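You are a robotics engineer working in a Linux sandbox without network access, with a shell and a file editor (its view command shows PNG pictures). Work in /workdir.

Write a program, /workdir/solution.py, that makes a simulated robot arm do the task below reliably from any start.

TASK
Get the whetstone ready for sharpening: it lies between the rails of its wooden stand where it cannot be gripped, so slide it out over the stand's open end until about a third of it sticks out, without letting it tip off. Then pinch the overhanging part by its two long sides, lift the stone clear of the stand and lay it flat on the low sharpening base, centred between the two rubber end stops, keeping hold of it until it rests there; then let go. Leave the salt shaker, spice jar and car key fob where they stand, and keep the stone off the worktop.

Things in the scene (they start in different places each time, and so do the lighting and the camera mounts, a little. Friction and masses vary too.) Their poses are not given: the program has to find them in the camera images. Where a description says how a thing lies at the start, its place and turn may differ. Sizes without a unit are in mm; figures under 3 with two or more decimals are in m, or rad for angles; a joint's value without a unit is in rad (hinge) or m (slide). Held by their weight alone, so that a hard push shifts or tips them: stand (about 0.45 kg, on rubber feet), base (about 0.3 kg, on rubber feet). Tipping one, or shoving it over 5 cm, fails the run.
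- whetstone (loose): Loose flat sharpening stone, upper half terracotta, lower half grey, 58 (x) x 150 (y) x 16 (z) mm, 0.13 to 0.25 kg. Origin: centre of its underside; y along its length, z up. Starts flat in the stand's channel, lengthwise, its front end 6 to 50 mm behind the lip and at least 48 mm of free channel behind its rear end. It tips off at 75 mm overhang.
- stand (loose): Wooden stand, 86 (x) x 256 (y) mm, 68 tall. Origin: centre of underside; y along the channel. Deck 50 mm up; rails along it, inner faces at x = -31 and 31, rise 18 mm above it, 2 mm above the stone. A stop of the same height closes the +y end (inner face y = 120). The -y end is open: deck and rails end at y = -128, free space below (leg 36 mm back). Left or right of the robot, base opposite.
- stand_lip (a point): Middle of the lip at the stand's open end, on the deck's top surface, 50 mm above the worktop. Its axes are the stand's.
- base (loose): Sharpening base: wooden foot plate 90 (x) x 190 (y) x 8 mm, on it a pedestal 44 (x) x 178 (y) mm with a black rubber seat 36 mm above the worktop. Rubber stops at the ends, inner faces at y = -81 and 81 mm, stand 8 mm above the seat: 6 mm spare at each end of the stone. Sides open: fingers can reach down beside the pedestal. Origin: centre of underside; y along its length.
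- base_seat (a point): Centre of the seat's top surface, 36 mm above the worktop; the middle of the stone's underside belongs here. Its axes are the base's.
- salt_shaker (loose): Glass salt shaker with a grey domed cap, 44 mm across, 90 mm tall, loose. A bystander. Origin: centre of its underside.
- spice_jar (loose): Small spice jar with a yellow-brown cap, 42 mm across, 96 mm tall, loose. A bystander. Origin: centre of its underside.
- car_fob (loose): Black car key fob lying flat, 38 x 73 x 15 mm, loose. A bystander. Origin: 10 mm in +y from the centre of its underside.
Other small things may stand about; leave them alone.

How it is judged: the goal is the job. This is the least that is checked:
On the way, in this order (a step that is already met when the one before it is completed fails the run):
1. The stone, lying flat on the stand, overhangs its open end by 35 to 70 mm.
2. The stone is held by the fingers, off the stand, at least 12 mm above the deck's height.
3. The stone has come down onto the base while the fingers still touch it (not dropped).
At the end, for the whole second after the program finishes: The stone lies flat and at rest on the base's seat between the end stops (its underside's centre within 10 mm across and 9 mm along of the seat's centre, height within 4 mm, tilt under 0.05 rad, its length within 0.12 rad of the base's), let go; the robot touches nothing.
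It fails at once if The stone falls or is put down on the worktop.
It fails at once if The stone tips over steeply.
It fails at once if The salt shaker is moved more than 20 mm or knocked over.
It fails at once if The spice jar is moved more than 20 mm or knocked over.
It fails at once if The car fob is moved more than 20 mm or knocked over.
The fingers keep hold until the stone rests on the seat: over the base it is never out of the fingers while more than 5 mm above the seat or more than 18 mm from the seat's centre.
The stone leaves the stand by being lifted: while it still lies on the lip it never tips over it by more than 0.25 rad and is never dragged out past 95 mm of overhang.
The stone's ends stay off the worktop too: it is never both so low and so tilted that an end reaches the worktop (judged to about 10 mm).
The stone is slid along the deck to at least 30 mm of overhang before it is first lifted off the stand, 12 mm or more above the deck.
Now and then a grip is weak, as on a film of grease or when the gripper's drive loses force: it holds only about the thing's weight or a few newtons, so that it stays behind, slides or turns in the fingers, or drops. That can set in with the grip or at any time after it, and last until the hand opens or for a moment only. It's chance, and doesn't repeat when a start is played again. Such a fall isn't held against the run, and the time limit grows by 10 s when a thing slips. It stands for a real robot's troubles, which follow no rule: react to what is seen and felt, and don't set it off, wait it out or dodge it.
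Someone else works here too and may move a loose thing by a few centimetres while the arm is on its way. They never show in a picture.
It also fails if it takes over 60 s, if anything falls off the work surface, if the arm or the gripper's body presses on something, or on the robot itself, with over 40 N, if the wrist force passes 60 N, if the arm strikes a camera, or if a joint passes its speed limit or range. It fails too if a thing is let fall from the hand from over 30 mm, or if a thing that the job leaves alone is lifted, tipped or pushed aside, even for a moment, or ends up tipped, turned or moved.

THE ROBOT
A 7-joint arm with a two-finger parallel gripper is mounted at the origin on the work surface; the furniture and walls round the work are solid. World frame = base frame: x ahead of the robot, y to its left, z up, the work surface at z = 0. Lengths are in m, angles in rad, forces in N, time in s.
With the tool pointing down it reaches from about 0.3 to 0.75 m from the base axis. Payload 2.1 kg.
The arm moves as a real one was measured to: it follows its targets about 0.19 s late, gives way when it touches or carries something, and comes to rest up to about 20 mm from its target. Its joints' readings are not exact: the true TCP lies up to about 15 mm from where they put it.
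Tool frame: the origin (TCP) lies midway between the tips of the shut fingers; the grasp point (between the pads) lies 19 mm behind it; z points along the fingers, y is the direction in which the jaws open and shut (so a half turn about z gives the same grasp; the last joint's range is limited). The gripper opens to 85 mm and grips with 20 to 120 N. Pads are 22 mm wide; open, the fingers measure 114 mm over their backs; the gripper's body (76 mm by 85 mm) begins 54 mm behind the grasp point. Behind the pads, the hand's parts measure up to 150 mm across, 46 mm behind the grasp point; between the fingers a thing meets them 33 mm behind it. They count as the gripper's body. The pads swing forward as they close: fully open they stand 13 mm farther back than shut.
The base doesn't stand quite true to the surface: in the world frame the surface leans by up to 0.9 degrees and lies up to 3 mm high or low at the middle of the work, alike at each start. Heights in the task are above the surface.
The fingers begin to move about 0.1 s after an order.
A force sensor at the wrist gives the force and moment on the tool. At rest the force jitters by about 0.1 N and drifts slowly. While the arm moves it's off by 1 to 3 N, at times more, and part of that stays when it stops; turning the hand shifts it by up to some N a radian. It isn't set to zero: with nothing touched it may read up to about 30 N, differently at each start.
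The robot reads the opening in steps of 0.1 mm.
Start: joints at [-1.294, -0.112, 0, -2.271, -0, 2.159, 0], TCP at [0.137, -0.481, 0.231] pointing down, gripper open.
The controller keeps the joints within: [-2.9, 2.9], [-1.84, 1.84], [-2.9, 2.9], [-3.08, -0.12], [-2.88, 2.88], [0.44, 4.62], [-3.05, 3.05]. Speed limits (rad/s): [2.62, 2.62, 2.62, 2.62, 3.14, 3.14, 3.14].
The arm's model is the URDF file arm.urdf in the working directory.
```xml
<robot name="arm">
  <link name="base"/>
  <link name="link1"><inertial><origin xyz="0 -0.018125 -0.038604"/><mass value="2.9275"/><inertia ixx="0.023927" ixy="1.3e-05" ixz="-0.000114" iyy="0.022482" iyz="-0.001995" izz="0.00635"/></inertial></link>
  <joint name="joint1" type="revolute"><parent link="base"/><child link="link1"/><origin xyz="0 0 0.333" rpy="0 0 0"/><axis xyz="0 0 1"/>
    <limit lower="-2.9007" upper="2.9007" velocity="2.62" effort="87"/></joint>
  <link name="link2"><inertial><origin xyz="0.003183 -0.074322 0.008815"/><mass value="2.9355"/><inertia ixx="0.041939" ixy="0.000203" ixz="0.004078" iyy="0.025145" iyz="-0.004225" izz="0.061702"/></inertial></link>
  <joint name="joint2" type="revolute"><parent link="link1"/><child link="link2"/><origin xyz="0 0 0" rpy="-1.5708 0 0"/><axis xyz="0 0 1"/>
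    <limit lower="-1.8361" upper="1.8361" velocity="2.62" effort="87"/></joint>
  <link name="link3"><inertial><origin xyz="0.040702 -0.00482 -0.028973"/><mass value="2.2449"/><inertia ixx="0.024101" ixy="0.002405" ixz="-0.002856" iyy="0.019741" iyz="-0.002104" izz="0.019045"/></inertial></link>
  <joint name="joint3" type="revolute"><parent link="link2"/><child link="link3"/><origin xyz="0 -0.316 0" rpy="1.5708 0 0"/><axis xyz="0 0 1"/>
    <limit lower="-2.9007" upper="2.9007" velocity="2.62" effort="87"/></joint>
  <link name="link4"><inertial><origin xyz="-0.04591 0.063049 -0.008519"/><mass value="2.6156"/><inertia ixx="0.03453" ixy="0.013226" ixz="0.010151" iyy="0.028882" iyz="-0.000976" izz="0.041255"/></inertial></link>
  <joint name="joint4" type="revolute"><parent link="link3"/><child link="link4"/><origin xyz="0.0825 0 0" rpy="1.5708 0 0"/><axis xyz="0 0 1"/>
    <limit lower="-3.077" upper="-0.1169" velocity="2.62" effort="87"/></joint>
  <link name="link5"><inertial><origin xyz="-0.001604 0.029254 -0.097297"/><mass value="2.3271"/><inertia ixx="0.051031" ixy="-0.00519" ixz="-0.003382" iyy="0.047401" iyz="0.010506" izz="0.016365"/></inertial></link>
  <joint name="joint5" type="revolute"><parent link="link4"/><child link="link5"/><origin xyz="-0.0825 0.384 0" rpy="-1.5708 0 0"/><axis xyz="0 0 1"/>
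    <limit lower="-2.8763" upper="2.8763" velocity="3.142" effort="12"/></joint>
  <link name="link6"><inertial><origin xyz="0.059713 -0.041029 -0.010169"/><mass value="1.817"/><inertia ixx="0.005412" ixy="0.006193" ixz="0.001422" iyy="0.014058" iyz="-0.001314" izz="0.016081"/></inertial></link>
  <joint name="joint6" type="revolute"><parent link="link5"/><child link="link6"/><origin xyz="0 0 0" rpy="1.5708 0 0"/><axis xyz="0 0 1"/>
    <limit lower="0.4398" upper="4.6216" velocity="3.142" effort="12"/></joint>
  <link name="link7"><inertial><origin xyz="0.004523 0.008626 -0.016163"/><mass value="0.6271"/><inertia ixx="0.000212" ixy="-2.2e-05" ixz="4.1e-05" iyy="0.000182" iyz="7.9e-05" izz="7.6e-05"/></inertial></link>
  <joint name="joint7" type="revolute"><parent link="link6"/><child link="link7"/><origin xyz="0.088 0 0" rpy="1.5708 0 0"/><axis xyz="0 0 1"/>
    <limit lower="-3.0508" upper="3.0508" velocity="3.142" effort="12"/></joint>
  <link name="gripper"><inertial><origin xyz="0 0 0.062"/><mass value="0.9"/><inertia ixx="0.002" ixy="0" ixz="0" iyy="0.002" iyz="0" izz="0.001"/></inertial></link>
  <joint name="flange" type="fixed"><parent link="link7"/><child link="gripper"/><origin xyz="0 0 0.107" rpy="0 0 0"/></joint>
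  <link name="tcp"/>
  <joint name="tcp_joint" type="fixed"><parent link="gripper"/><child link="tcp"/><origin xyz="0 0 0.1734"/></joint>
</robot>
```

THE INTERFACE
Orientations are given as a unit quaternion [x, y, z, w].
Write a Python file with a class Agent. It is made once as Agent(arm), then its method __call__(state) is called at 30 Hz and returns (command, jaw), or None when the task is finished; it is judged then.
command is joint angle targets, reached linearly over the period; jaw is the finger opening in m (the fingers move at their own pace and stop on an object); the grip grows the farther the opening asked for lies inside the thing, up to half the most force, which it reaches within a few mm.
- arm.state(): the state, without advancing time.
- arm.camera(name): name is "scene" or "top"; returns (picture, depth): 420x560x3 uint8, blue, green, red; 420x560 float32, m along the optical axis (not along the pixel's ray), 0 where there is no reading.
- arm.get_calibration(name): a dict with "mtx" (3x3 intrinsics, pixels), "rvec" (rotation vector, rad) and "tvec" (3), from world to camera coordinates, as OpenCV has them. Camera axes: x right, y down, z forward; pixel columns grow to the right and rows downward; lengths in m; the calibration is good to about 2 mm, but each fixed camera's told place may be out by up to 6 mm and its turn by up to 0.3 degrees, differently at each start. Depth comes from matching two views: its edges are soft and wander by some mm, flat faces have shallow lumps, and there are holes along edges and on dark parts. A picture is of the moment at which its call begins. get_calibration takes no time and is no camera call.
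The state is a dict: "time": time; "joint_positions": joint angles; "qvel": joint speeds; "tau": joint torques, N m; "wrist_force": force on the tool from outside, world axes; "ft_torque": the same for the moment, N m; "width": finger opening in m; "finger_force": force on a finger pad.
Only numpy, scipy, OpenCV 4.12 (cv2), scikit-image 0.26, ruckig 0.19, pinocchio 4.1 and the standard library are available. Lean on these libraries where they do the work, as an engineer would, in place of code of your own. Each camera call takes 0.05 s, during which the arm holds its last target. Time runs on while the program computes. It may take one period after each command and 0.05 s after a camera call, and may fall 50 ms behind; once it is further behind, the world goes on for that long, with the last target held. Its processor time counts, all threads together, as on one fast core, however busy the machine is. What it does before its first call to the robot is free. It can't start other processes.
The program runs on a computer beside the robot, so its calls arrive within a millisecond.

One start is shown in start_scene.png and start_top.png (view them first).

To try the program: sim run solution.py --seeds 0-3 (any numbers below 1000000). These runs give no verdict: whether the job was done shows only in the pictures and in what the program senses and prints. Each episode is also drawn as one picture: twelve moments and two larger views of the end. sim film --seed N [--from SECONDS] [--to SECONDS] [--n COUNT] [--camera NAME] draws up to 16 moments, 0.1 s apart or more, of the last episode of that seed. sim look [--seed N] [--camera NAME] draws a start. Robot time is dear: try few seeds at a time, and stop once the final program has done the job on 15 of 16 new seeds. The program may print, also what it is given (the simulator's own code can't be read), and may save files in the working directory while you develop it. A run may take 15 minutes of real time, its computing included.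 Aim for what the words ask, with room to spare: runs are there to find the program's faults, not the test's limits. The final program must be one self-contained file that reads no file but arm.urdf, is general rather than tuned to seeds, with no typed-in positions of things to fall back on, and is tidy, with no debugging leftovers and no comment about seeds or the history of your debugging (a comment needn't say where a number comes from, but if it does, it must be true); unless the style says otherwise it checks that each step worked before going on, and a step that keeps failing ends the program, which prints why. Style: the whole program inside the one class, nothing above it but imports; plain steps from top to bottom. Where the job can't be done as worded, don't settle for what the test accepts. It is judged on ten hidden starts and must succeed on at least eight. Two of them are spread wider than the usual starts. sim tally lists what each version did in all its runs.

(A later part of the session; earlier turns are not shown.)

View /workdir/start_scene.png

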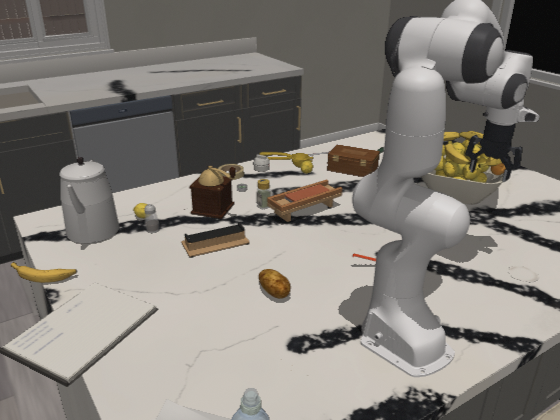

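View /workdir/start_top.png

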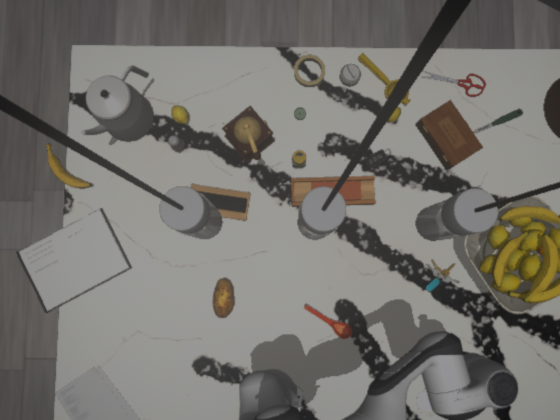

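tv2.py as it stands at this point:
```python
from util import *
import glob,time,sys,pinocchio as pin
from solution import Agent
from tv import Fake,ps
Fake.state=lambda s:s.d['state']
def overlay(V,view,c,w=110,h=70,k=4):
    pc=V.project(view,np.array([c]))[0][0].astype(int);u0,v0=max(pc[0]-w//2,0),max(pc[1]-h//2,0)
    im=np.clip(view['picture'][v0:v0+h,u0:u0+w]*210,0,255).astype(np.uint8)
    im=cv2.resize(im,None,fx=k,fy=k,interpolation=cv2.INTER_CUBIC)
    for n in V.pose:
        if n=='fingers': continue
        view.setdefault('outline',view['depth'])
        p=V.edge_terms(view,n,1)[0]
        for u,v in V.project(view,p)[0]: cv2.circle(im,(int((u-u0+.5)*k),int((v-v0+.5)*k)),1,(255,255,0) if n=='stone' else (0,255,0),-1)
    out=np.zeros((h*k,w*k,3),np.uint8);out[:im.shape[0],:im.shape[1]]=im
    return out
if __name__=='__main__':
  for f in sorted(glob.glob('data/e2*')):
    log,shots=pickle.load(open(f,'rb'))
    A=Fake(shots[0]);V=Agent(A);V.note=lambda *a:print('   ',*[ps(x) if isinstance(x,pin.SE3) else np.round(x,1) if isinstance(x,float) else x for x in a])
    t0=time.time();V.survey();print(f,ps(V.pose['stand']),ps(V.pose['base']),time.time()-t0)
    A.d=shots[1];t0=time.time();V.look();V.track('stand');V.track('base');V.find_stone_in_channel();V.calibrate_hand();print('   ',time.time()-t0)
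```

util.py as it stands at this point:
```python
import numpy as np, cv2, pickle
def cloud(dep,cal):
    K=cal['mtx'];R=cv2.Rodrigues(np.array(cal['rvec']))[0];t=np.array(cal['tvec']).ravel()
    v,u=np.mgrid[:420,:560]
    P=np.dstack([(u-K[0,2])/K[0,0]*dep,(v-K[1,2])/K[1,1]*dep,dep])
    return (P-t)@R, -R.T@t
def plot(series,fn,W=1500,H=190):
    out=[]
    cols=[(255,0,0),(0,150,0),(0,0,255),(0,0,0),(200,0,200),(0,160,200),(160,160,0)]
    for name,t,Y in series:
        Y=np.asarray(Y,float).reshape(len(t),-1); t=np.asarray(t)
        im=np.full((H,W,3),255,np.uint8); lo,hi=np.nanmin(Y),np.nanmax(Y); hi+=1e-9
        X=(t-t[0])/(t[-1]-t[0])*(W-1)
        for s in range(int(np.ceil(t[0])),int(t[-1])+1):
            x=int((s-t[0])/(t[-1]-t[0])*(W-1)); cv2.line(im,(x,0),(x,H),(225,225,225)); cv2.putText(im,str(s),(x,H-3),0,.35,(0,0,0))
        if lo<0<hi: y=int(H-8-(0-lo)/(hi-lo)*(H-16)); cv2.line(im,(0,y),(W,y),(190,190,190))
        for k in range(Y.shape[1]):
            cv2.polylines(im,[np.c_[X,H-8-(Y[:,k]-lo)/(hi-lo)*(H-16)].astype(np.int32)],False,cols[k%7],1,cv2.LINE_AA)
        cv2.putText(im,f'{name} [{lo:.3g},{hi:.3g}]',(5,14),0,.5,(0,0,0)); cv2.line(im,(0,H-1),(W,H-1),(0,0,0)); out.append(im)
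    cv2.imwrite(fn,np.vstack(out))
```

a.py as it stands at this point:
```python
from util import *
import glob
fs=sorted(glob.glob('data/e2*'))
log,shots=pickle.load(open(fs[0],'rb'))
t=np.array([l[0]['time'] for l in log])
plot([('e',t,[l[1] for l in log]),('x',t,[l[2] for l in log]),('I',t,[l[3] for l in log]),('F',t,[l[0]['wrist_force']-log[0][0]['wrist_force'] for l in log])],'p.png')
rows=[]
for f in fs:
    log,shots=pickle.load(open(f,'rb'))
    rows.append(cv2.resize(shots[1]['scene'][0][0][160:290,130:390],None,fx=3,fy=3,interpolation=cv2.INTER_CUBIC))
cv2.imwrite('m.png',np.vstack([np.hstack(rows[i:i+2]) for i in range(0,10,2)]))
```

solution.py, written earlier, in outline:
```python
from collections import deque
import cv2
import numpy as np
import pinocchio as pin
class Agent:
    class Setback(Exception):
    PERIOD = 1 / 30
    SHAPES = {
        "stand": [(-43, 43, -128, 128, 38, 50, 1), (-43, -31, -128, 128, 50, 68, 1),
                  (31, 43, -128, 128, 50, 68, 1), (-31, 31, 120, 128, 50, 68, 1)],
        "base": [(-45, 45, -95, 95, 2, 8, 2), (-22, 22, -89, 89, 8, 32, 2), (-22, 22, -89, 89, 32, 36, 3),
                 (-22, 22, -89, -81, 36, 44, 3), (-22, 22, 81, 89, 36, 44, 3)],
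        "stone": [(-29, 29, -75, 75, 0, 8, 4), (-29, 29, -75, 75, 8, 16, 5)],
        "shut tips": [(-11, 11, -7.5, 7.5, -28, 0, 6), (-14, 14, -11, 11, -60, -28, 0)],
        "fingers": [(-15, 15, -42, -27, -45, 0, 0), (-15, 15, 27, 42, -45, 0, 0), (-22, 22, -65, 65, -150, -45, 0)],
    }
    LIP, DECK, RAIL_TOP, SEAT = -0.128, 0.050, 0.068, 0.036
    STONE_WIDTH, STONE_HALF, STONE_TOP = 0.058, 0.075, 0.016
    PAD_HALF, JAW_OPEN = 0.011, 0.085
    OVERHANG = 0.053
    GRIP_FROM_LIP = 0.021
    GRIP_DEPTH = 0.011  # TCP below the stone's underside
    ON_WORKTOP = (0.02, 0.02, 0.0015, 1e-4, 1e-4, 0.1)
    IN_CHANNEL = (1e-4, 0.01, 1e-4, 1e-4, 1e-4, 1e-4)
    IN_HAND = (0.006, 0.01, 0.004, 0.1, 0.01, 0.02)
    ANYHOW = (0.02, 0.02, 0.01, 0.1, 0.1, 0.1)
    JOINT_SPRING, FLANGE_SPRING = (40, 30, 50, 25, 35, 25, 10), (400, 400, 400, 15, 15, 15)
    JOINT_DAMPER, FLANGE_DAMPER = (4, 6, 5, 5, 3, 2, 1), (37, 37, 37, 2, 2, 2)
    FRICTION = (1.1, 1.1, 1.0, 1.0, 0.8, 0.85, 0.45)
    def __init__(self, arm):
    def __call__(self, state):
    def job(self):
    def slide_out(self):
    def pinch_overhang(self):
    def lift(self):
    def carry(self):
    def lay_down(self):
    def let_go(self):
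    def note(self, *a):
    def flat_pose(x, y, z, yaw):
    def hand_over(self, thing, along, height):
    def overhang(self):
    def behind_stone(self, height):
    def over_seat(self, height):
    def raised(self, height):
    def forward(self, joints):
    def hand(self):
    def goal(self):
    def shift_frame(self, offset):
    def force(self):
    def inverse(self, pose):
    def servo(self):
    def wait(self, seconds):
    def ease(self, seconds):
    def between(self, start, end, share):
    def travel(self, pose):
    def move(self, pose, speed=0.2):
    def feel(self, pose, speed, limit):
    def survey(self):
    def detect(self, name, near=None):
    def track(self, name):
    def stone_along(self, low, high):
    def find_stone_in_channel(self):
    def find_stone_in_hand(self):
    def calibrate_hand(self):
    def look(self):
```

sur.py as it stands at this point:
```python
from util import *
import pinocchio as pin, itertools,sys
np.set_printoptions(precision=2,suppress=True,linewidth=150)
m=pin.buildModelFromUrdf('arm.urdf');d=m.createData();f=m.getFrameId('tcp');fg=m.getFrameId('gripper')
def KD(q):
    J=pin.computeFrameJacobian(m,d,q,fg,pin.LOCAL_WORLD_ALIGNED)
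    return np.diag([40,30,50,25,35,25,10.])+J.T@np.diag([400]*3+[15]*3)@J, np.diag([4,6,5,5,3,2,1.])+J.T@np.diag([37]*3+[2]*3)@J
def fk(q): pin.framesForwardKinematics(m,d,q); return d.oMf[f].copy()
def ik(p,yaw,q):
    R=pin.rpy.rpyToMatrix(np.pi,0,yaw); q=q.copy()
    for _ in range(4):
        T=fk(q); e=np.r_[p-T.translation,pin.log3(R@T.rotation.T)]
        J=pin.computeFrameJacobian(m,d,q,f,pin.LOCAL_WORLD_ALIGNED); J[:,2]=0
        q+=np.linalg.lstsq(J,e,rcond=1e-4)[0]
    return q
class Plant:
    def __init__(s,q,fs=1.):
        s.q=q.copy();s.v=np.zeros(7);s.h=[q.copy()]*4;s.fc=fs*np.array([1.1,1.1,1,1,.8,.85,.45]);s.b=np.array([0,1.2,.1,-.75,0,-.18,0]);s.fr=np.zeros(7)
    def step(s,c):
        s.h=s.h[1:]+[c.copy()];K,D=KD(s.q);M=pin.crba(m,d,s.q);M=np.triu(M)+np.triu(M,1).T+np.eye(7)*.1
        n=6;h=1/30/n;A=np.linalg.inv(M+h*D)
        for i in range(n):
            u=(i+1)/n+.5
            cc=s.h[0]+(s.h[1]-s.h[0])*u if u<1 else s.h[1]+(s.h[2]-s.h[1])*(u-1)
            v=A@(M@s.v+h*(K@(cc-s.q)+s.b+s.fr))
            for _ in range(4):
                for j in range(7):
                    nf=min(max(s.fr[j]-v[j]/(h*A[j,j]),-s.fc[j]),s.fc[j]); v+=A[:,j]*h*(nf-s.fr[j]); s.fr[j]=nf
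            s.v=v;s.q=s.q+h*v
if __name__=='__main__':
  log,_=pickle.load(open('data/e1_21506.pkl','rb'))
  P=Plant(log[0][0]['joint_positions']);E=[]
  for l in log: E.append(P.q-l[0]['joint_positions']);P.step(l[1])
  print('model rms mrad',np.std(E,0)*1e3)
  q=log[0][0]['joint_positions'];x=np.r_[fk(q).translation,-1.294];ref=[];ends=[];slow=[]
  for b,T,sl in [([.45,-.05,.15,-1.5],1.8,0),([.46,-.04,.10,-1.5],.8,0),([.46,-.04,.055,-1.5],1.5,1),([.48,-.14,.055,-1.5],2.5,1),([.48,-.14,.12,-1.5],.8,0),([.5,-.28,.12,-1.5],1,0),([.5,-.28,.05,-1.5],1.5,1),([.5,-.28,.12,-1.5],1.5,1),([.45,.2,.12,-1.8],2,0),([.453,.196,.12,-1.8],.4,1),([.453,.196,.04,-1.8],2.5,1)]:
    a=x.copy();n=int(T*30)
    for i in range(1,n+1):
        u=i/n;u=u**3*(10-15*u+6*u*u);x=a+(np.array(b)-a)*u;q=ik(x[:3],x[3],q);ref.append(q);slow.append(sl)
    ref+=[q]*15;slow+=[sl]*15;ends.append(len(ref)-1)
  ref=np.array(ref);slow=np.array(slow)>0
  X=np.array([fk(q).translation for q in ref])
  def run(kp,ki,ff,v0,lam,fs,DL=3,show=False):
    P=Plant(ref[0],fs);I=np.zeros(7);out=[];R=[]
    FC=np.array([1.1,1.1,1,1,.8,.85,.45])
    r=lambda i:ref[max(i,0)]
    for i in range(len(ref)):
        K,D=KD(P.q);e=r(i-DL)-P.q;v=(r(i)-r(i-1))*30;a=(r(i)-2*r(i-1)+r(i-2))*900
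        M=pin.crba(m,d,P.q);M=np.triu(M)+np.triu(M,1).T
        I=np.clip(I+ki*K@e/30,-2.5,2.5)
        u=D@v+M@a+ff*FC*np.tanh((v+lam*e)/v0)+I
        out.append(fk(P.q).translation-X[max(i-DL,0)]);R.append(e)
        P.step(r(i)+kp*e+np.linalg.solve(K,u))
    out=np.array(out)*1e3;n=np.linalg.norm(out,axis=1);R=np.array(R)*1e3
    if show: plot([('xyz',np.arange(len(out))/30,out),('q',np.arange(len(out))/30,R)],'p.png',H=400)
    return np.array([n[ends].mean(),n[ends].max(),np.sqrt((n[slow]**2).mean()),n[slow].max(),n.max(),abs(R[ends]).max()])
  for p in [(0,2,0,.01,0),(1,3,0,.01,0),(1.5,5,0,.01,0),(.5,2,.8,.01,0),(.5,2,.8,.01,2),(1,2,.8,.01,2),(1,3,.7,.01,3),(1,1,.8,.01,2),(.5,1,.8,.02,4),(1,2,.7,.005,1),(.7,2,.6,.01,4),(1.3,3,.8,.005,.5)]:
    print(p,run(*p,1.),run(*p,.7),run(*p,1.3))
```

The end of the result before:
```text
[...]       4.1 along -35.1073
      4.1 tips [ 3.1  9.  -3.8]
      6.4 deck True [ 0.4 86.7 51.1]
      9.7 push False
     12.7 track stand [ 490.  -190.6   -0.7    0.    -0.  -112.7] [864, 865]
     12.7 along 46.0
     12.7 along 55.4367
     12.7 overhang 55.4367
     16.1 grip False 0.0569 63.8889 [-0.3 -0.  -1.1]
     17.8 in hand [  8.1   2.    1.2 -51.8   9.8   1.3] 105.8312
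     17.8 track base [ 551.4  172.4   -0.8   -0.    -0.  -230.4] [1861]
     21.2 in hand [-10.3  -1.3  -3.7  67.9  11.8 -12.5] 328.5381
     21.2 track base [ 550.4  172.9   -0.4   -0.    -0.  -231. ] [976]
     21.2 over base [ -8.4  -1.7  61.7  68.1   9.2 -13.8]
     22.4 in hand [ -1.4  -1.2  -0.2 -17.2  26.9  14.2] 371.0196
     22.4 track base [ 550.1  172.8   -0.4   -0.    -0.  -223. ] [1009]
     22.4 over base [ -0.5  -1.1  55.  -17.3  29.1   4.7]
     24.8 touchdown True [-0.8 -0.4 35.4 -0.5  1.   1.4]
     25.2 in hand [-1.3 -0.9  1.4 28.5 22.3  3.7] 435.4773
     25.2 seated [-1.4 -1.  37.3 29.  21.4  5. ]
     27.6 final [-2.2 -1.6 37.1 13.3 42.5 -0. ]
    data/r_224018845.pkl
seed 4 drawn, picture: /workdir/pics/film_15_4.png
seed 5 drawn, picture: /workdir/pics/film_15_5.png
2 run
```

```bash
cd /workdir; cat > show.py <<'E'
from tv2 import *
def show(f,out='m.png',sel=None):
    log,shots=pickle.load(open(f,'rb'))
    t=np.array([l[0]['time'] for l in log])
    plot([('hand',t,[l[1][:3,3]-[.5,0,0] for l in log]),('err',t,[l[1][:3,3]-l[2][:3,3] for l in log]),('F',t,[l[0]['wrist_force']-log[0][0]['wrist_force'] for l in log]),('M',t,[l[0]['ft_torque']-log[0][0]['ft_torque'] for l in log]),('w',t,[[l[0]['width'],l[3],l[0]['finger_force']/1000] for l in log])],'p.png',H=230)
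    A=Fake(shots[0]);V=Agent(A);V.survey();rows=[]
    for d in (shots if sel is None else shots[sel]):
        if not d['fits']: continue
        A.d=d;V.look();poses={}
        for names,p,cams in d['fits']: poses.update(p)
        V.pose={n:pin.SE3(p) for n,p in poses.items()}
        for v in V.views: v['pose']=pin.SE3(cams[v['name']])
        r=np.hstack([overlay(V,v,V.pose['stone'].act(np.array([0,0,.0])),110,70,4) for v in V.views]);cv2.putText(r,'%.1f'%d['state']['time'],(3,18),0,.6,(0,0,255),2);rows.append(r)
    if len(rows)%2: rows.append(rows[0]*0)
    cv2.imwrite(out,np.vstack([np.hstack(rows[i:i+2]) for i in range(0,len(rows),2)]))
if __name__=='__main__':
    for f,o in zip(sys.argv[1:],('m.png','m2.png')): show(f,o)
E
python3 show.py data/r_224018845.pkl data/r_224017257.pkl
```

View /workdir/m.png

View /workdir/m2.png

View /workdir/p.png

View /workdir/pics/film_15_4.png

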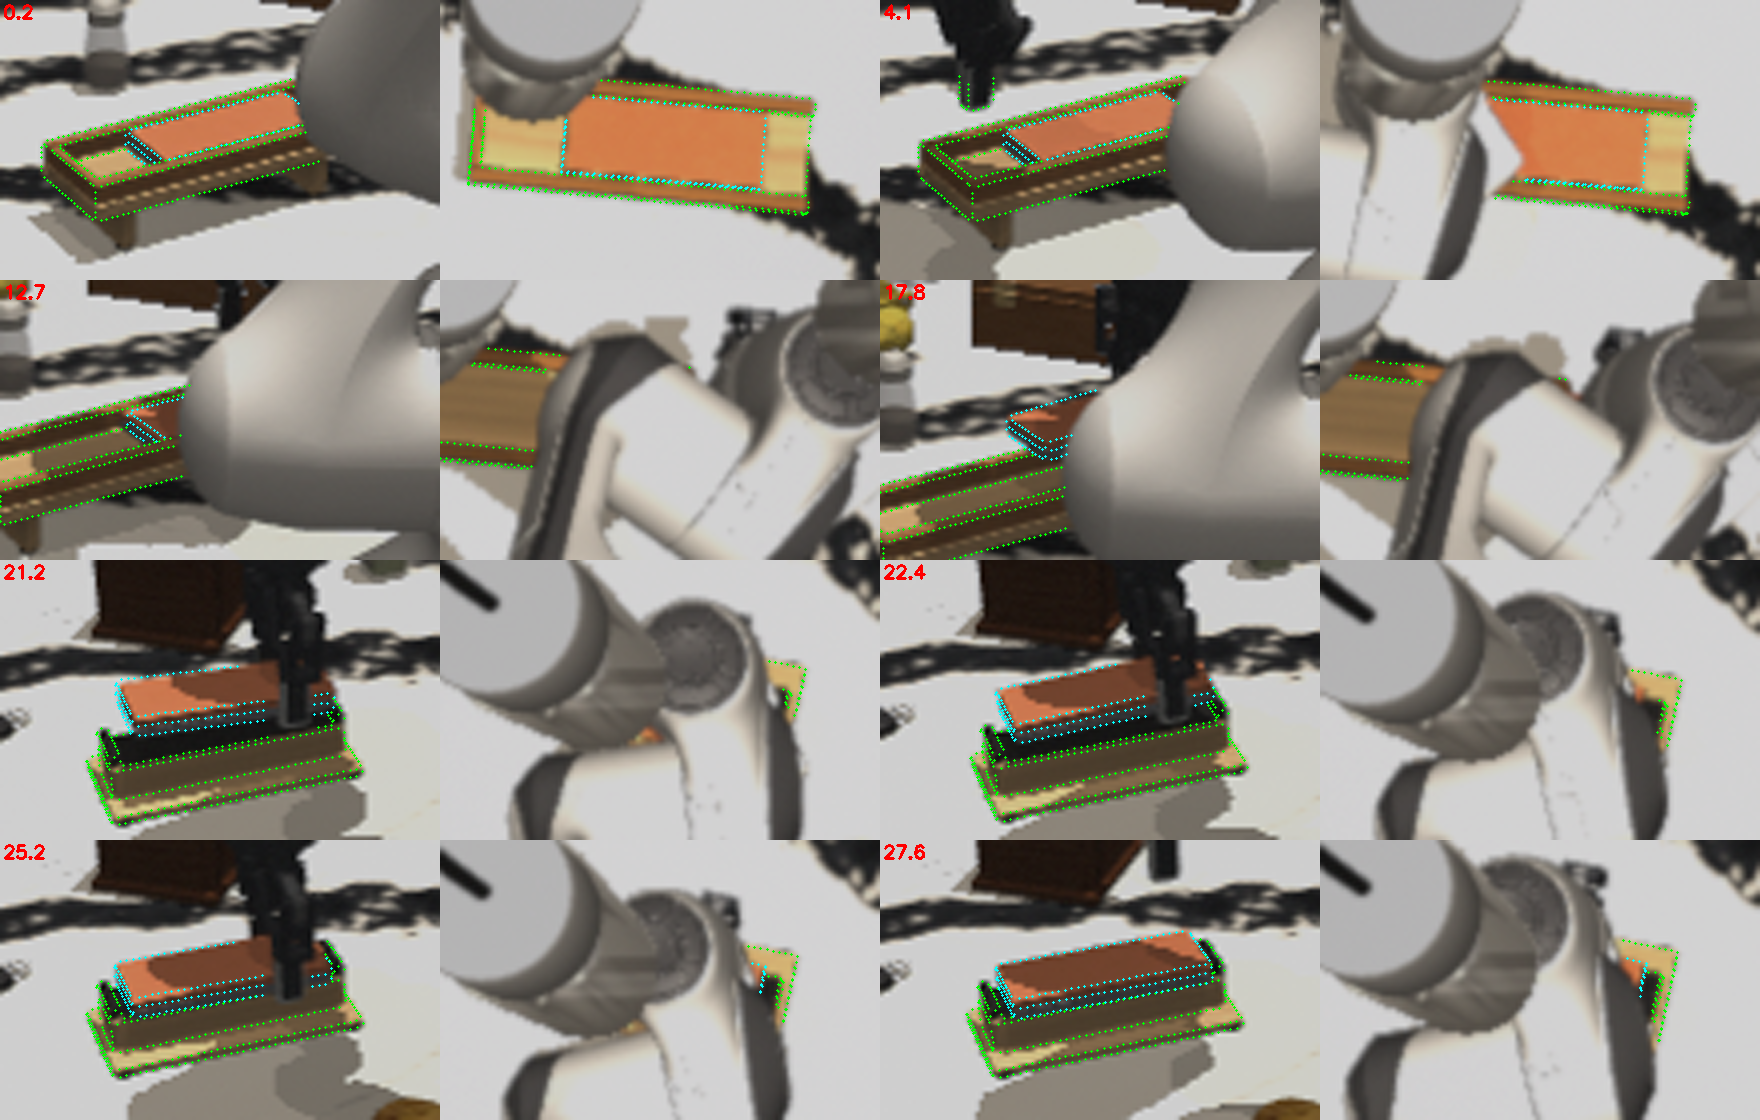

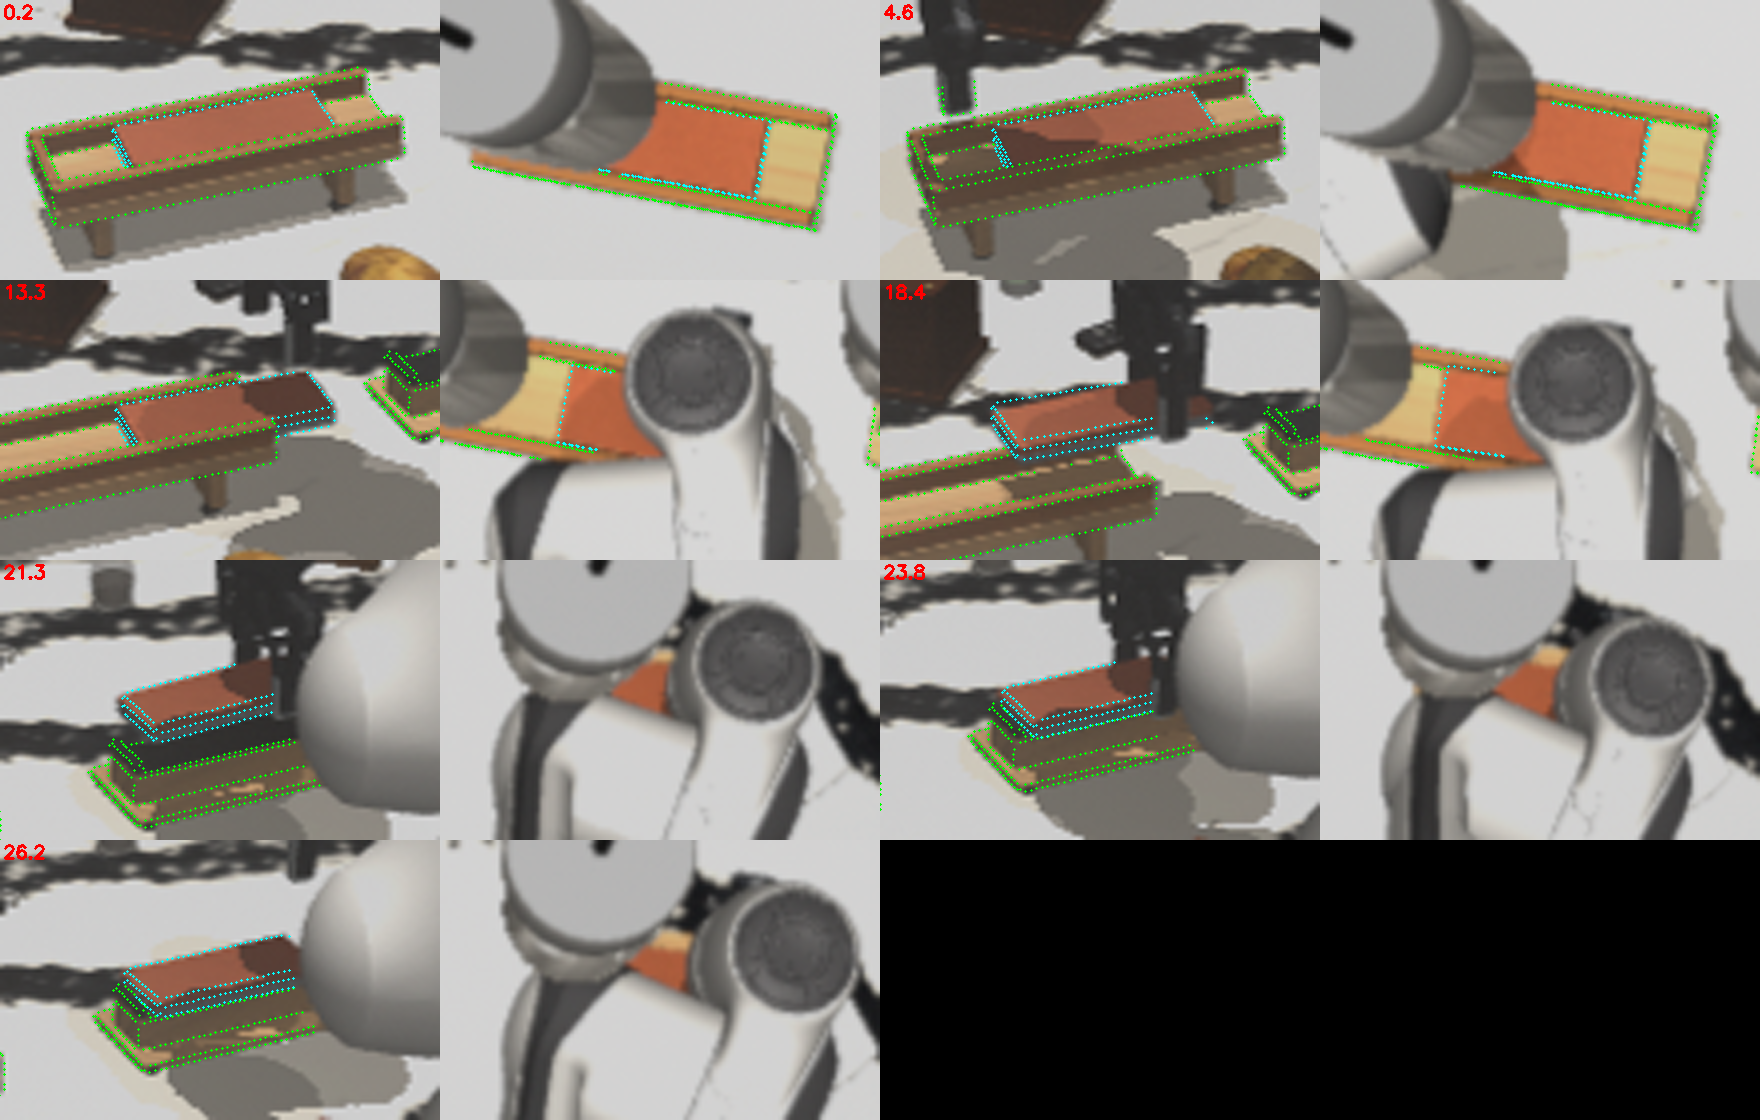

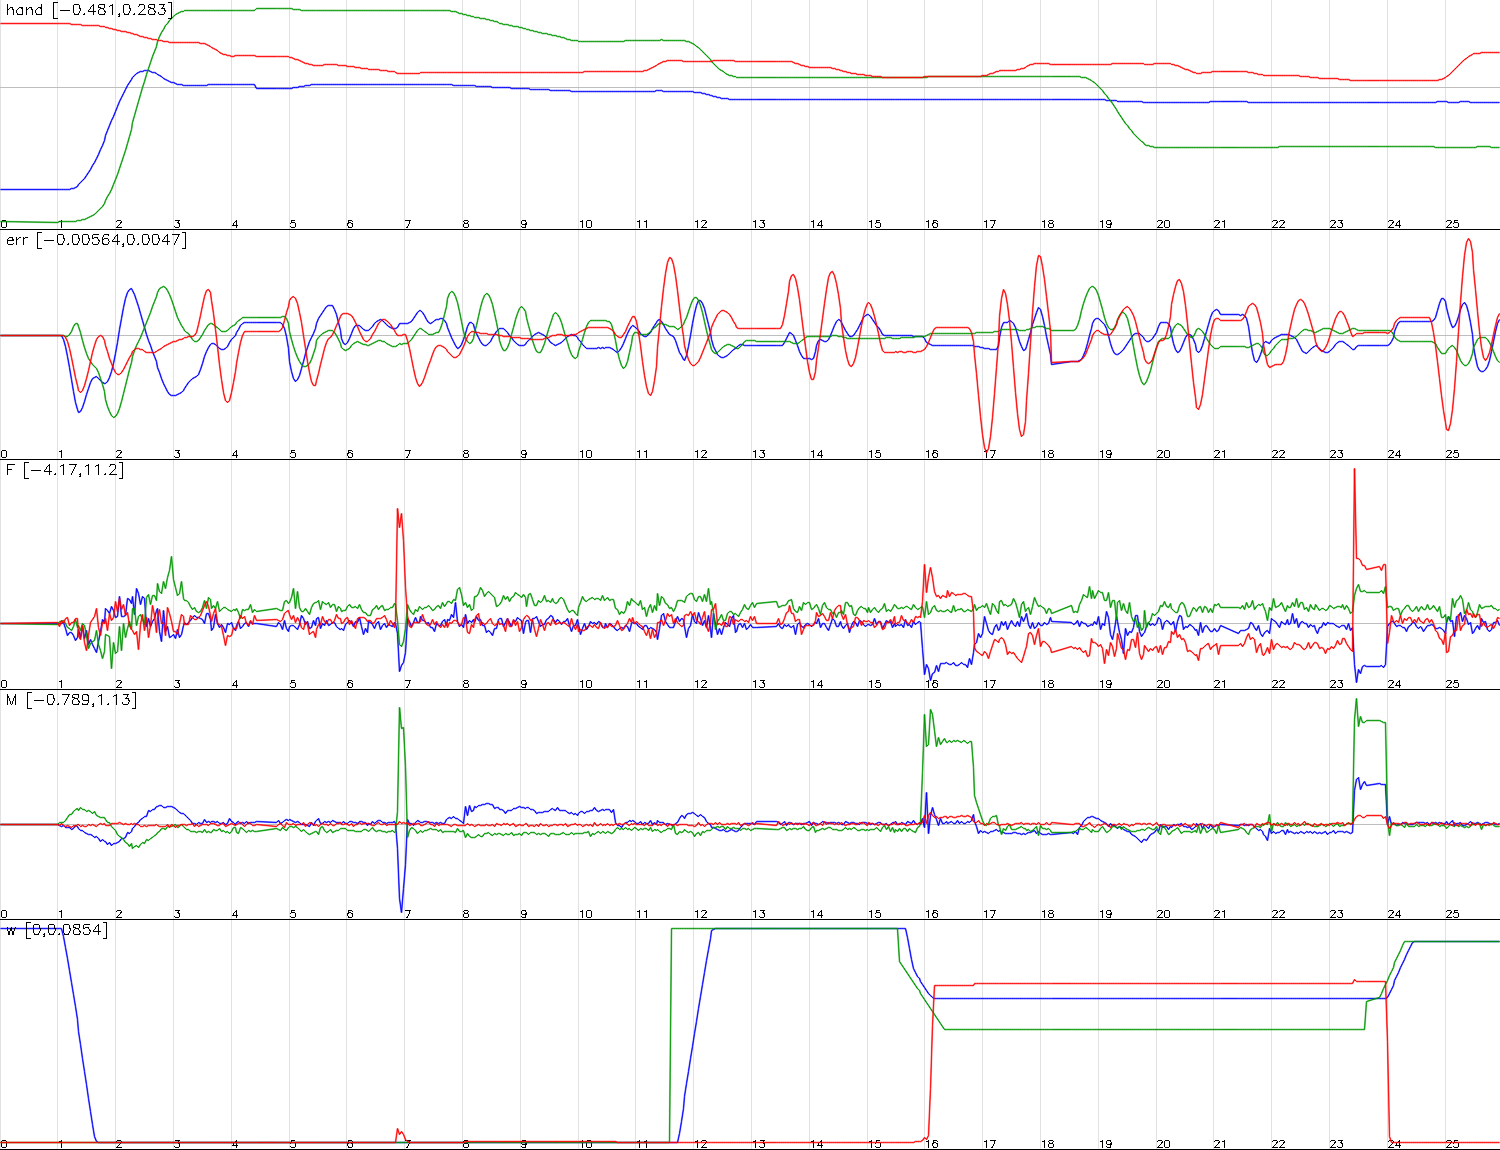

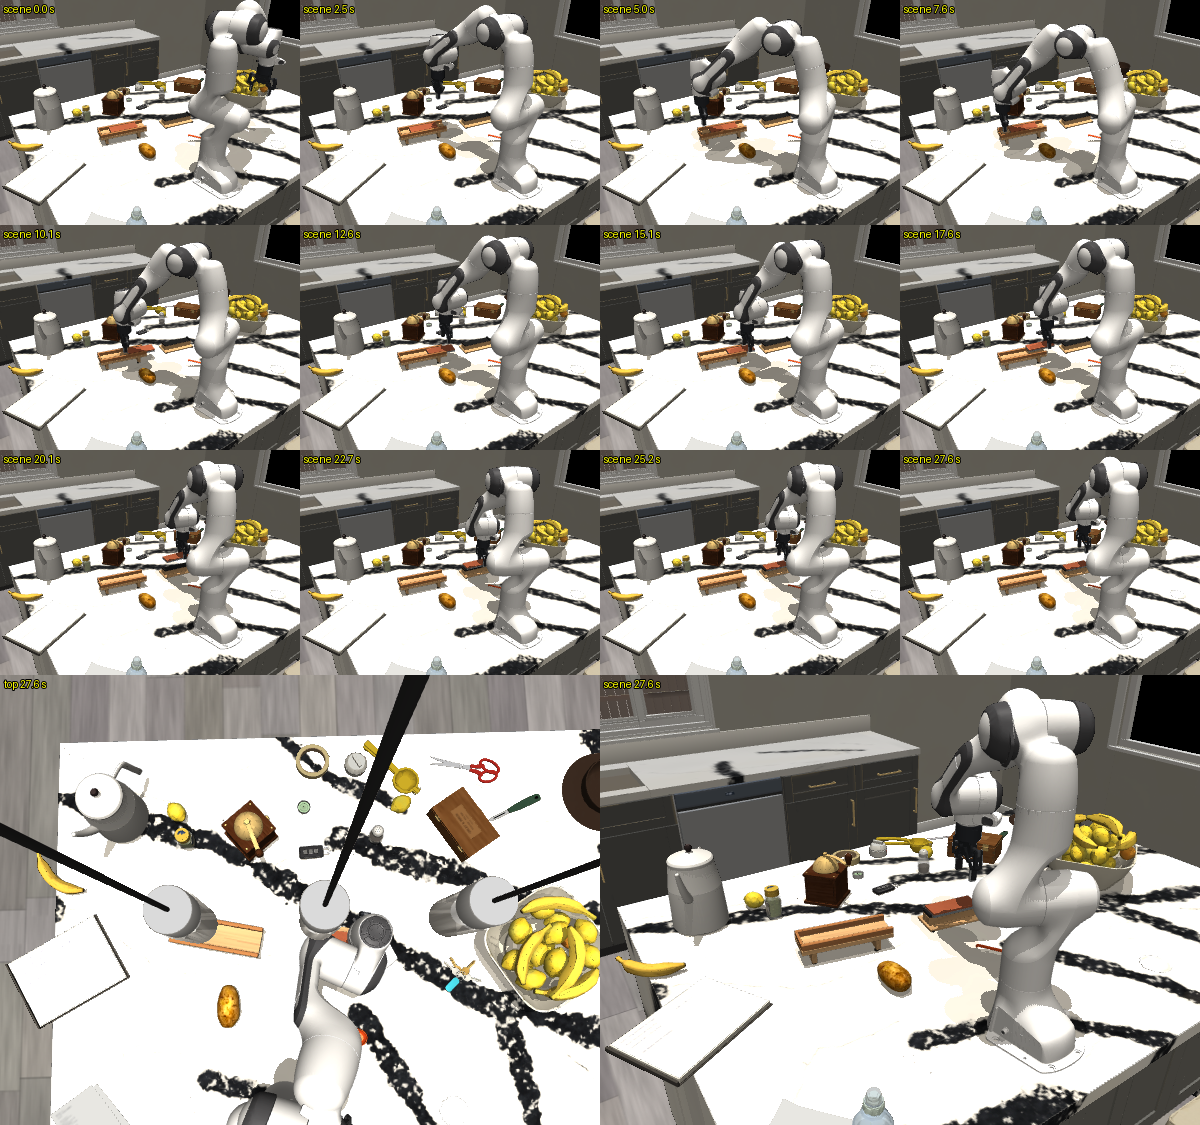

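```bash
cd /workdir; cat solution.py > exp3.py; cat >> exp3.py <<'E'
import pickle
_B=Agent
class Agent(_B):
    def __call__(s,st):
        r=super().__call__(st)
        if r is not None: s.log.append((st,r[0],r[1]))
        return r
    def job(s):
        s.log=[];s.frame=pin.SE3.Identity();ims=[]
        for p,q3 in [((.47,-.33),0),((.47,-.33),-.7),((.47,-.33),-1.1),((.58,-.3),-1.1),((.58,-.3),-.7),((.55,.25),-.7)]:
            a=s.joints.copy();s.joints=a.copy();s.joints[2]=q3;s.joints[0]+=a[2]-q3
            b=s.inverse(s.hand_over(s.flat_pose(*p,0,0),0,.15));print(b.round(2))
            for u in s.ease(1.6): s.joints=a+u*(b-a); yield
            yield from s.wait(.3)
            ims.append(np.hstack([s.arm.camera(c)[0][60:320,130:430] for c in('scene','top')]))
        cv2.imwrite('m.png',np.vstack([np.hstack(ims[i:i+2]) for i in (0,2,4)]))
        pickle.dump(s.log,open('data/e3.pkl','wb'))
E
sim run exp3.py --seeds 5
cat > a.py <<'E'
from util import *
import pinocchio as pin
np.set_printoptions(precision=3,suppress=True,linewidth=150)
m=pin.buildModelFromUrdf('arm.urdf');d=m.createData()
R=[]
for log in (pickle.load(open('data/e1_21506.pkl','rb'))[0],pickle.load(open('data/e3.pkl','rb'))):
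    t=np.array([l[0]['time'] for l in log]);q=np.array([l[0]['joint_positions'] for l in log]);v=np.array([l[0]['qvel'] for l in log]);tau=np.array([l[0]['tau'] for l in log])
    a=np.gradient(v,t,axis=0);R.append((v,a,tau-np.array([pin.rnea(m,d,*x).copy() for x in zip(q,v,a)])))
v,a,r=map(np.vstack,zip(*R))
for j in range(7):
    k=abs(v[:,j])>.02;A=np.c_[a[k,j],np.sign(v[k,j]),v[k,j],np.ones(k.sum())];c=np.linalg.lstsq(A,r[k,j],rcond=None)[0];print(j,c,np.std(A@c-r[k,j]))
E
python3 a.py
```

View /workdir/m.png

```text
seed 5: ran (13.5 s)
  peaks (forces smoothed over 0.04 s; joint_speed as a share of its limit): {'wrist_N': 2.18, 'joint_speed': 0.41}
  printed:
    [-0.61  0.21 -0.   -2.1  -0.    2.3   0.96]
    [ 0.06  0.27 -0.7  -2.09  0.23  2.28  0.8 ]
    [ 0.43  0.43 -1.1  -2.07  0.49  2.22  0.63]
    [ 0.42  0.76 -1.1  -1.73  0.74  2.01  0.66]
    [ 0.13  0.53 -0.7  -1.76  0.4   2.14  0.85]
    [ 1.08  0.37 -0.7  -1.97  0.3   2.24  1.8 ]
seed 5 drawn, picture: /workdir/pics/film_16_5.png
1 run
0 [ 0.182  0.882 -0.37  -0.176] 0.1855728813831073
1 [ 0.246  1.165  0.265 -1.233] 0.19064767062834628
2 [-0.017  0.725 -0.52  -0.428] 0.1886901154967409
3 [ 0.102  0.927 -0.126  0.618] 0.08001827068051479
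4 [0.058 0.68  0.008 0.176] 0.0206449228641696
5 [ 0.034  0.876 -0.104  0.011] 0.08419347780973048
6 [ 0.036  0.457 -0.013  0.001] 0.008525335843744897
```

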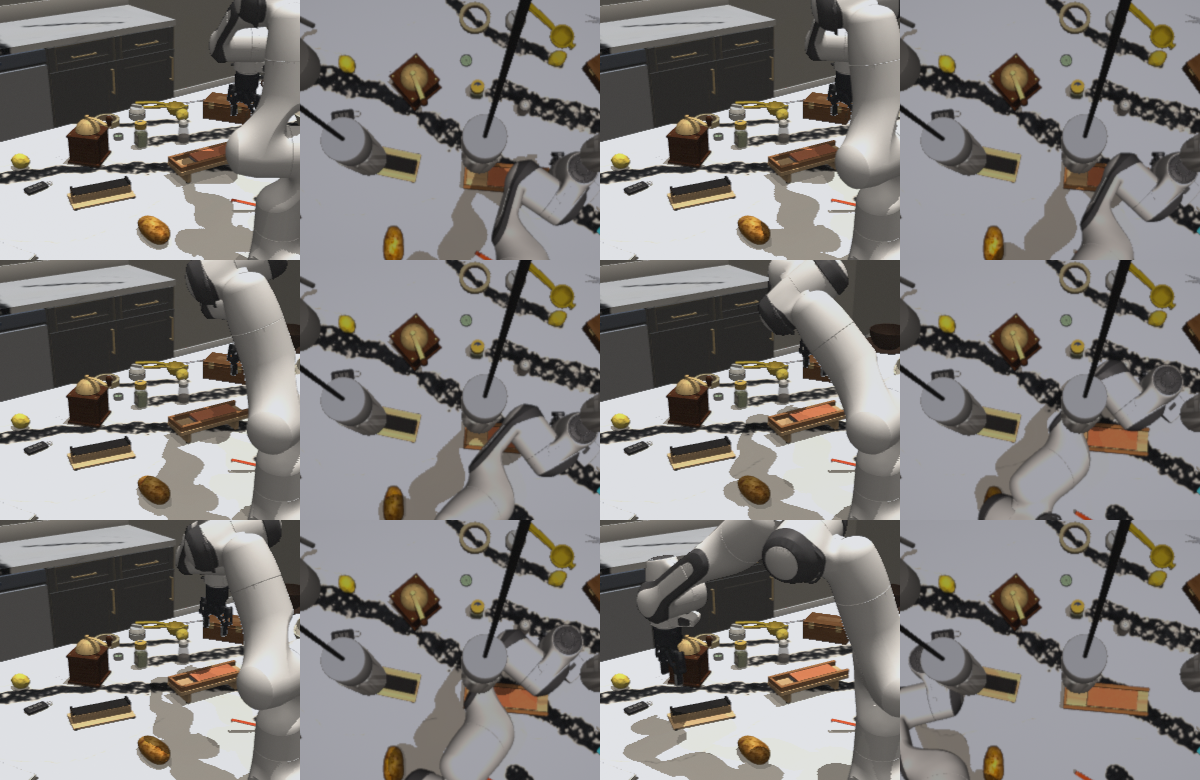

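```bash
cd /workdir; sed -i 's/+np.eye(7)\*.1/+np.diag([.2,.25,.1,.1,.06,.035,.035])/; s/s.fc=fs\*np.array(\[1.1,1.1,1,1,.8,.85,.45\])/s.fc=fs*np.array([1,1.15,.8,.95,.68,.85,.45])/' sur.py
cat > sur2.py <<'E'
from sur import *
from solution import Agent
from multiprocessing import Pool
log=pickle.load(open('data/e3.pkl','rb'))
class F:
    def state(s): return log[0][0]
A=Agent(F());A.frame=pin.SE3.Identity()
def ikq(p,yaw):
    A.joints=A.joints.copy();q3=np.clip(np.arctan2(p[1],p[0])-.45,-1.1,0);A.joints[0]+=A.joints[2]-q3;A.joints[2]=q3
    A.joints=A.inverse(A.hand_over(A.flat_pose(p[0],p[1],0,yaw),0,p[2]));return A.joints
x=np.array([.5,-.05,.15,0]);ikq(x[:3],0);ref=[A.joints]*40;slow=[0]*40;ends=[]
for b,T,sl in [([.5,-.05,.115,0],.7,0),([.51,-.04,.08,0],.7,0),([.51,-.04,.055,0],1,2),([.52,-.14,.055,0],2,2),([.52,-.14,.095,0],.7,0),([.53,-.3,.095,0],1.2,0),([.53,-.3,.04,0],1.5,2),([.53,-.3,.06,0],.6,0),([.53,-.3,.085,0],.6,0),([.45,.15,.085,-.3],2,0),([.453,.146,.05,-.3],.6,0),([.453,.146,.025,-.3],1.6,2)]:
    a=x.copy();n=int(T*30)
    for i in range(1,n+1):
        u=i/n;u=u**3*(10-15*u+6*u*u) if sl<2 else np.interp(i,np.arange(n+1),np.r_[0,np.cumsum(np.minimum(np.minimum(np.arange(1,n+1),np.arange(n,0,-1)),6))])/np.minimum(np.minimum(np.arange(1,n+1),np.arange(n,0,-1)),6).sum();x=a+(np.array(b)-a)*u;ref.append(ikq(x[:3],x[3]));slow.append(sl)
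    ref+=[ref[-1]]*10;slow+=[sl]*10;ends.append(len(ref)-1)
ref=np.array(ref);slow=np.array(slow)>0;X=np.array([fk(q).translation for q in ref])
def run(p,show=False):
    kp,ki,ff,v0,lam,kd,ka,mix=p
    P=Plant(ref[0]);I=np.zeros(7);out=[];R=[];FC=np.array([1,1.15,.8,.95,.68,.85,.45]);r=lambda i:ref[max(i,0)]
    for i in range(len(ref)):
        K,D=KD(P.q);e=r(i-3)*(1-mix)+mix*r(i-4)-P.q;v=(r(i)-r(i-1))*30;a=(r(i)-2*r(i-1)+r(i-2))*900
        M=pin.crba(m,d,P.q)+np.diag([.2,.25,.1,.1,.06,.035,.035]);ev=(r(i-3)-r(i-4))*30-P.v-np.random.randn(7)*.001
        I=np.clip(I+ki*K@e/30,-2.5,2.5)
        u=D@(v+kd*ev)+ka*M@a+ff*FC*np.tanh((v+lam*e)/v0)+I
        out.append(fk(P.q).translation-X[max(i-3,0)]*(1-mix)-mix*X[max(i-4,0)]);R.append(e)
        P.step(r(i)+kp*e+np.linalg.solve(K,u))
    out=np.array(out)*1e3;n=np.linalg.norm(out,axis=1);R=np.array(R)*1e3
    if show: plot([('xyz',np.arange(len(out))/30,out),('q',np.arange(len(out))/30,R)],'p.png',H=400)
    return np.array([n[ends].mean(),n[ends].max(),np.sqrt((n[slow]**2).mean()),n[slow].max(),np.sqrt((n[40:]**2).mean()),abs(R[ends]).max()/5,np.diff(out[40:],axis=0).std()*5])
if __name__=='__main__':
    P=Plant(log[0][0]['joint_positions']);E=[]
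    for i,l in enumerate(log):
        if i:
            for _ in range(round((l[0]['time']-log[i-1][0]['time'])*30)-1): P.step(log[i-1][1])
        E.append(P.q-l[0]['joint_positions']);P.step(l[1])
    print('model rms mrad',np.std(E,0)*1e3)
    b=np.array([1,2,.75,.01,2.5,0,1,0]);print(run(b))
    sd=np.array([.3,.5,.1,.003,.8,.2,.15,.25]);rng=np.random.default_rng(0)
    with Pool(4) as pool:
      for it in range(8):
        C=np.abs(b+sd*rng.normal(size=(32,8)));C[:,3]=C[:,3].clip(.006);C[:,2]=C[:,2].clip(0,.95);Rr=np.array(pool.map(run,C));o=np.argsort(Rr@[1,.5,2,.3,1,.3,1])[:6];b=C[o].mean(0);print(b.round(3).tolist(),Rr[o[0]])
    print(run(b,True))
E
OMP_NUM_THREADS=1 python3 sur2.py
```

```text
model rms mrad [10.42 10.21  7.72  7.67  6.44  3.29 10.26]
[0.84 1.61 0.81 1.92 1.42 1.18 0.75]
[1.27, 2.26, 0.801, 0.009, 2.817, 0.165, 0.945, 0.119] [0.85 1.69 0.77 1.66 1.33 1.04 0.92]
[1.145, 2.375, 0.828, 0.007, 2.681, 0.188, 1.006, 0.059] [0.66 1.43 0.63 1.43 1.24 0.98 0.69]
[1.157, 2.751, 0.845, 0.007, 3.494, 0.251, 1.071, 0.045] [0.61 1.5  0.5  1.55 1.24 0.88 0.64]
[1.06, 2.847, 0.879, 0.008, 4.032, 0.176, 1.044, 0.069] [0.68 1.05 0.48 1.12 1.43 0.86 0.83]
[1.294, 2.977, 0.855, 0.007, 4.558, 0.23, 1.06, 0.151] [0.66 1.23 0.54 1.2  1.23 0.7  0.81]
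[1.318, 2.95, 0.916, 0.006, 4.849, 0.227, 1.002, 0.076] [0.59 1.07 0.47 0.98 1.11 0.8  0.7 ]
[1.283, 3.146, 0.859, 0.006, 5.57, 0.265, 1.058, 0.131] [0.53 1.45 0.45 1.06 1.19 1.09 0.63]
[1.104, 2.928, 0.897, 0.007, 5.87, 0.365, 1.079, 0.075] [0.58 1.08 0.45 1.22 1.27 0.95 0.68]
[0.61 1.26 0.45 1.09 1.24 1.04 0.66]
```

```bash
cd /workdir; python3 - <<'E'
s=open('sur.py').read()
s=s.replace("def __init__(s,q,fs=1.):","def __init__(s,q,fs=1.,dl=DL,tf=TF):\n        s.dl=dl;s.tf=tf;s.cf=q.copy()").replace("[q.copy()]*4","[q.copy()]*7")
s=s.replace("u=(i+1)/n+.5","u=5+(i+1)/n-s.dl;k=int(u)").replace("cc=s.h[0]+(s.h[1]-s.h[0])*u if u<1 else s.h[1]+(s.h[2]-s.h[1])*(u-1)","cc=s.h[k]+(s.h[k+1]-s.h[k])*(u-k);s.cf=s.cf+(cc-s.cf)*h/(h+s.tf);cc=s.cf")
s=s.replace("class Plant","DL,TF=1.5,0\nclass Plant")
open('sur.py','w').write(s)
E
cat > a.py <<'E'
from sur import *
log=pickle.load(open('data/e3.pkl','rb'))
for dl,tf in [(1.5,0),(1.8,0),(2,0),(2.2,0),(2.5,0),(1,.03),(1.5,.015),(.5,.05),(1.5,.03)]:
    P=Plant(log[0][0]['joint_positions'],1,dl,tf);E=[]
    for i,l in enumerate(log):
        if i:
            for _ in range(round((l[0]['time']-log[i-1][0]['time'])*30)-1): P.step(log[i-1][1])
        E.append(P.q-l[0]['joint_positions']);P.step(l[1])
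    print(dl,tf,np.std(E,0)*1e3)
E
OMP_NUM_THREADS=1 python3 a.py
```

```text
1.5 0 [10.42 10.21  7.72  7.67  6.44  3.29 10.26]
1.8 0 [7.17 9.04 5.62 6.61 5.   2.61 6.78]
2 0 [5.12 8.33 4.42 5.95 4.08 2.23 4.51]
2.2 0 [3.39 7.7  3.59 5.33 3.24 1.96 2.4 ]
2.5 0 [2.97 6.93 3.6  4.53 2.27 1.84 2.14]
1 0.03 [6.16 8.56 4.9  6.24 4.47 2.35 5.64]
1.5 0.015 [5.61 8.47 4.66 6.1  4.29 2.3  5.07]
0.5 0.05 [5.32 8.03 4.26 5.88 3.93 2.13 4.64]
1.5 0.03 [2.53 7.02 3.27 4.73 2.43 1.79 1.45]
```

```bash
cd /workdir; sed -i 's/DL,TF=1.5,0/DL,TF=2.35,0/' sur.py; sed -i 's/print(run(b))$/print(run(b));b=np.array([.7,2,.8,.008,3,.2,1,.35])/; s/\[1,.5,2,.3,1,.3,1\]/[1,.5,2,.3,1,.3,2]/' sur2.py; OMP_NUM_THREADS=1 python3 sur2.py
```

```text
model rms mrad [2.69 7.28 3.38 4.9  2.69 1.85 1.43]
[1.27 3.25 1.09 3.25 1.8  0.97 1.36]
[0.811, 1.771, 0.859, 0.007, 3.236, 0.264, 1.08, 0.717] [0.76 1.85 0.53 1.55 1.34 0.9  0.74]
[0.77, 1.855, 0.843, 0.007, 3.517, 0.38, 1.107, 0.549] [0.61 1.34 0.64 2.07 1.14 0.98 0.75]
[0.703, 2.093, 0.854, 0.007, 4.011, 0.44, 1.158, 0.448] [0.63 1.41 0.54 1.31 1.15 0.68 0.75]
[0.567, 1.834, 0.881, 0.007, 3.192, 0.623, 1.202, 0.183] [0.58 1.33 0.52 1.39 0.94 0.74 0.58]
[0.563, 1.832, 0.903, 0.007, 3.164, 0.735, 1.225, 0.238] [0.65 1.26 0.53 1.41 0.98 0.81 0.59]
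[0.624, 2.188, 0.939, 0.006, 3.595, 0.761, 1.234, 0.217] [0.54 1.03 0.48 1.24 0.91 0.59 0.66]
[0.576, 2.424, 0.905, 0.006, 3.947, 0.867, 1.234, 0.258] [0.4  0.89 0.39 1.37 0.91 0.36 0.69]
[0.431, 2.117, 0.902, 0.006, 4.578, 0.886, 1.267, 0.241] [0.5  0.81 0.47 1.54 0.94 0.66 0.64]
[0.51 0.96 0.46 1.3  0.9  0.51 0.6 ]
```

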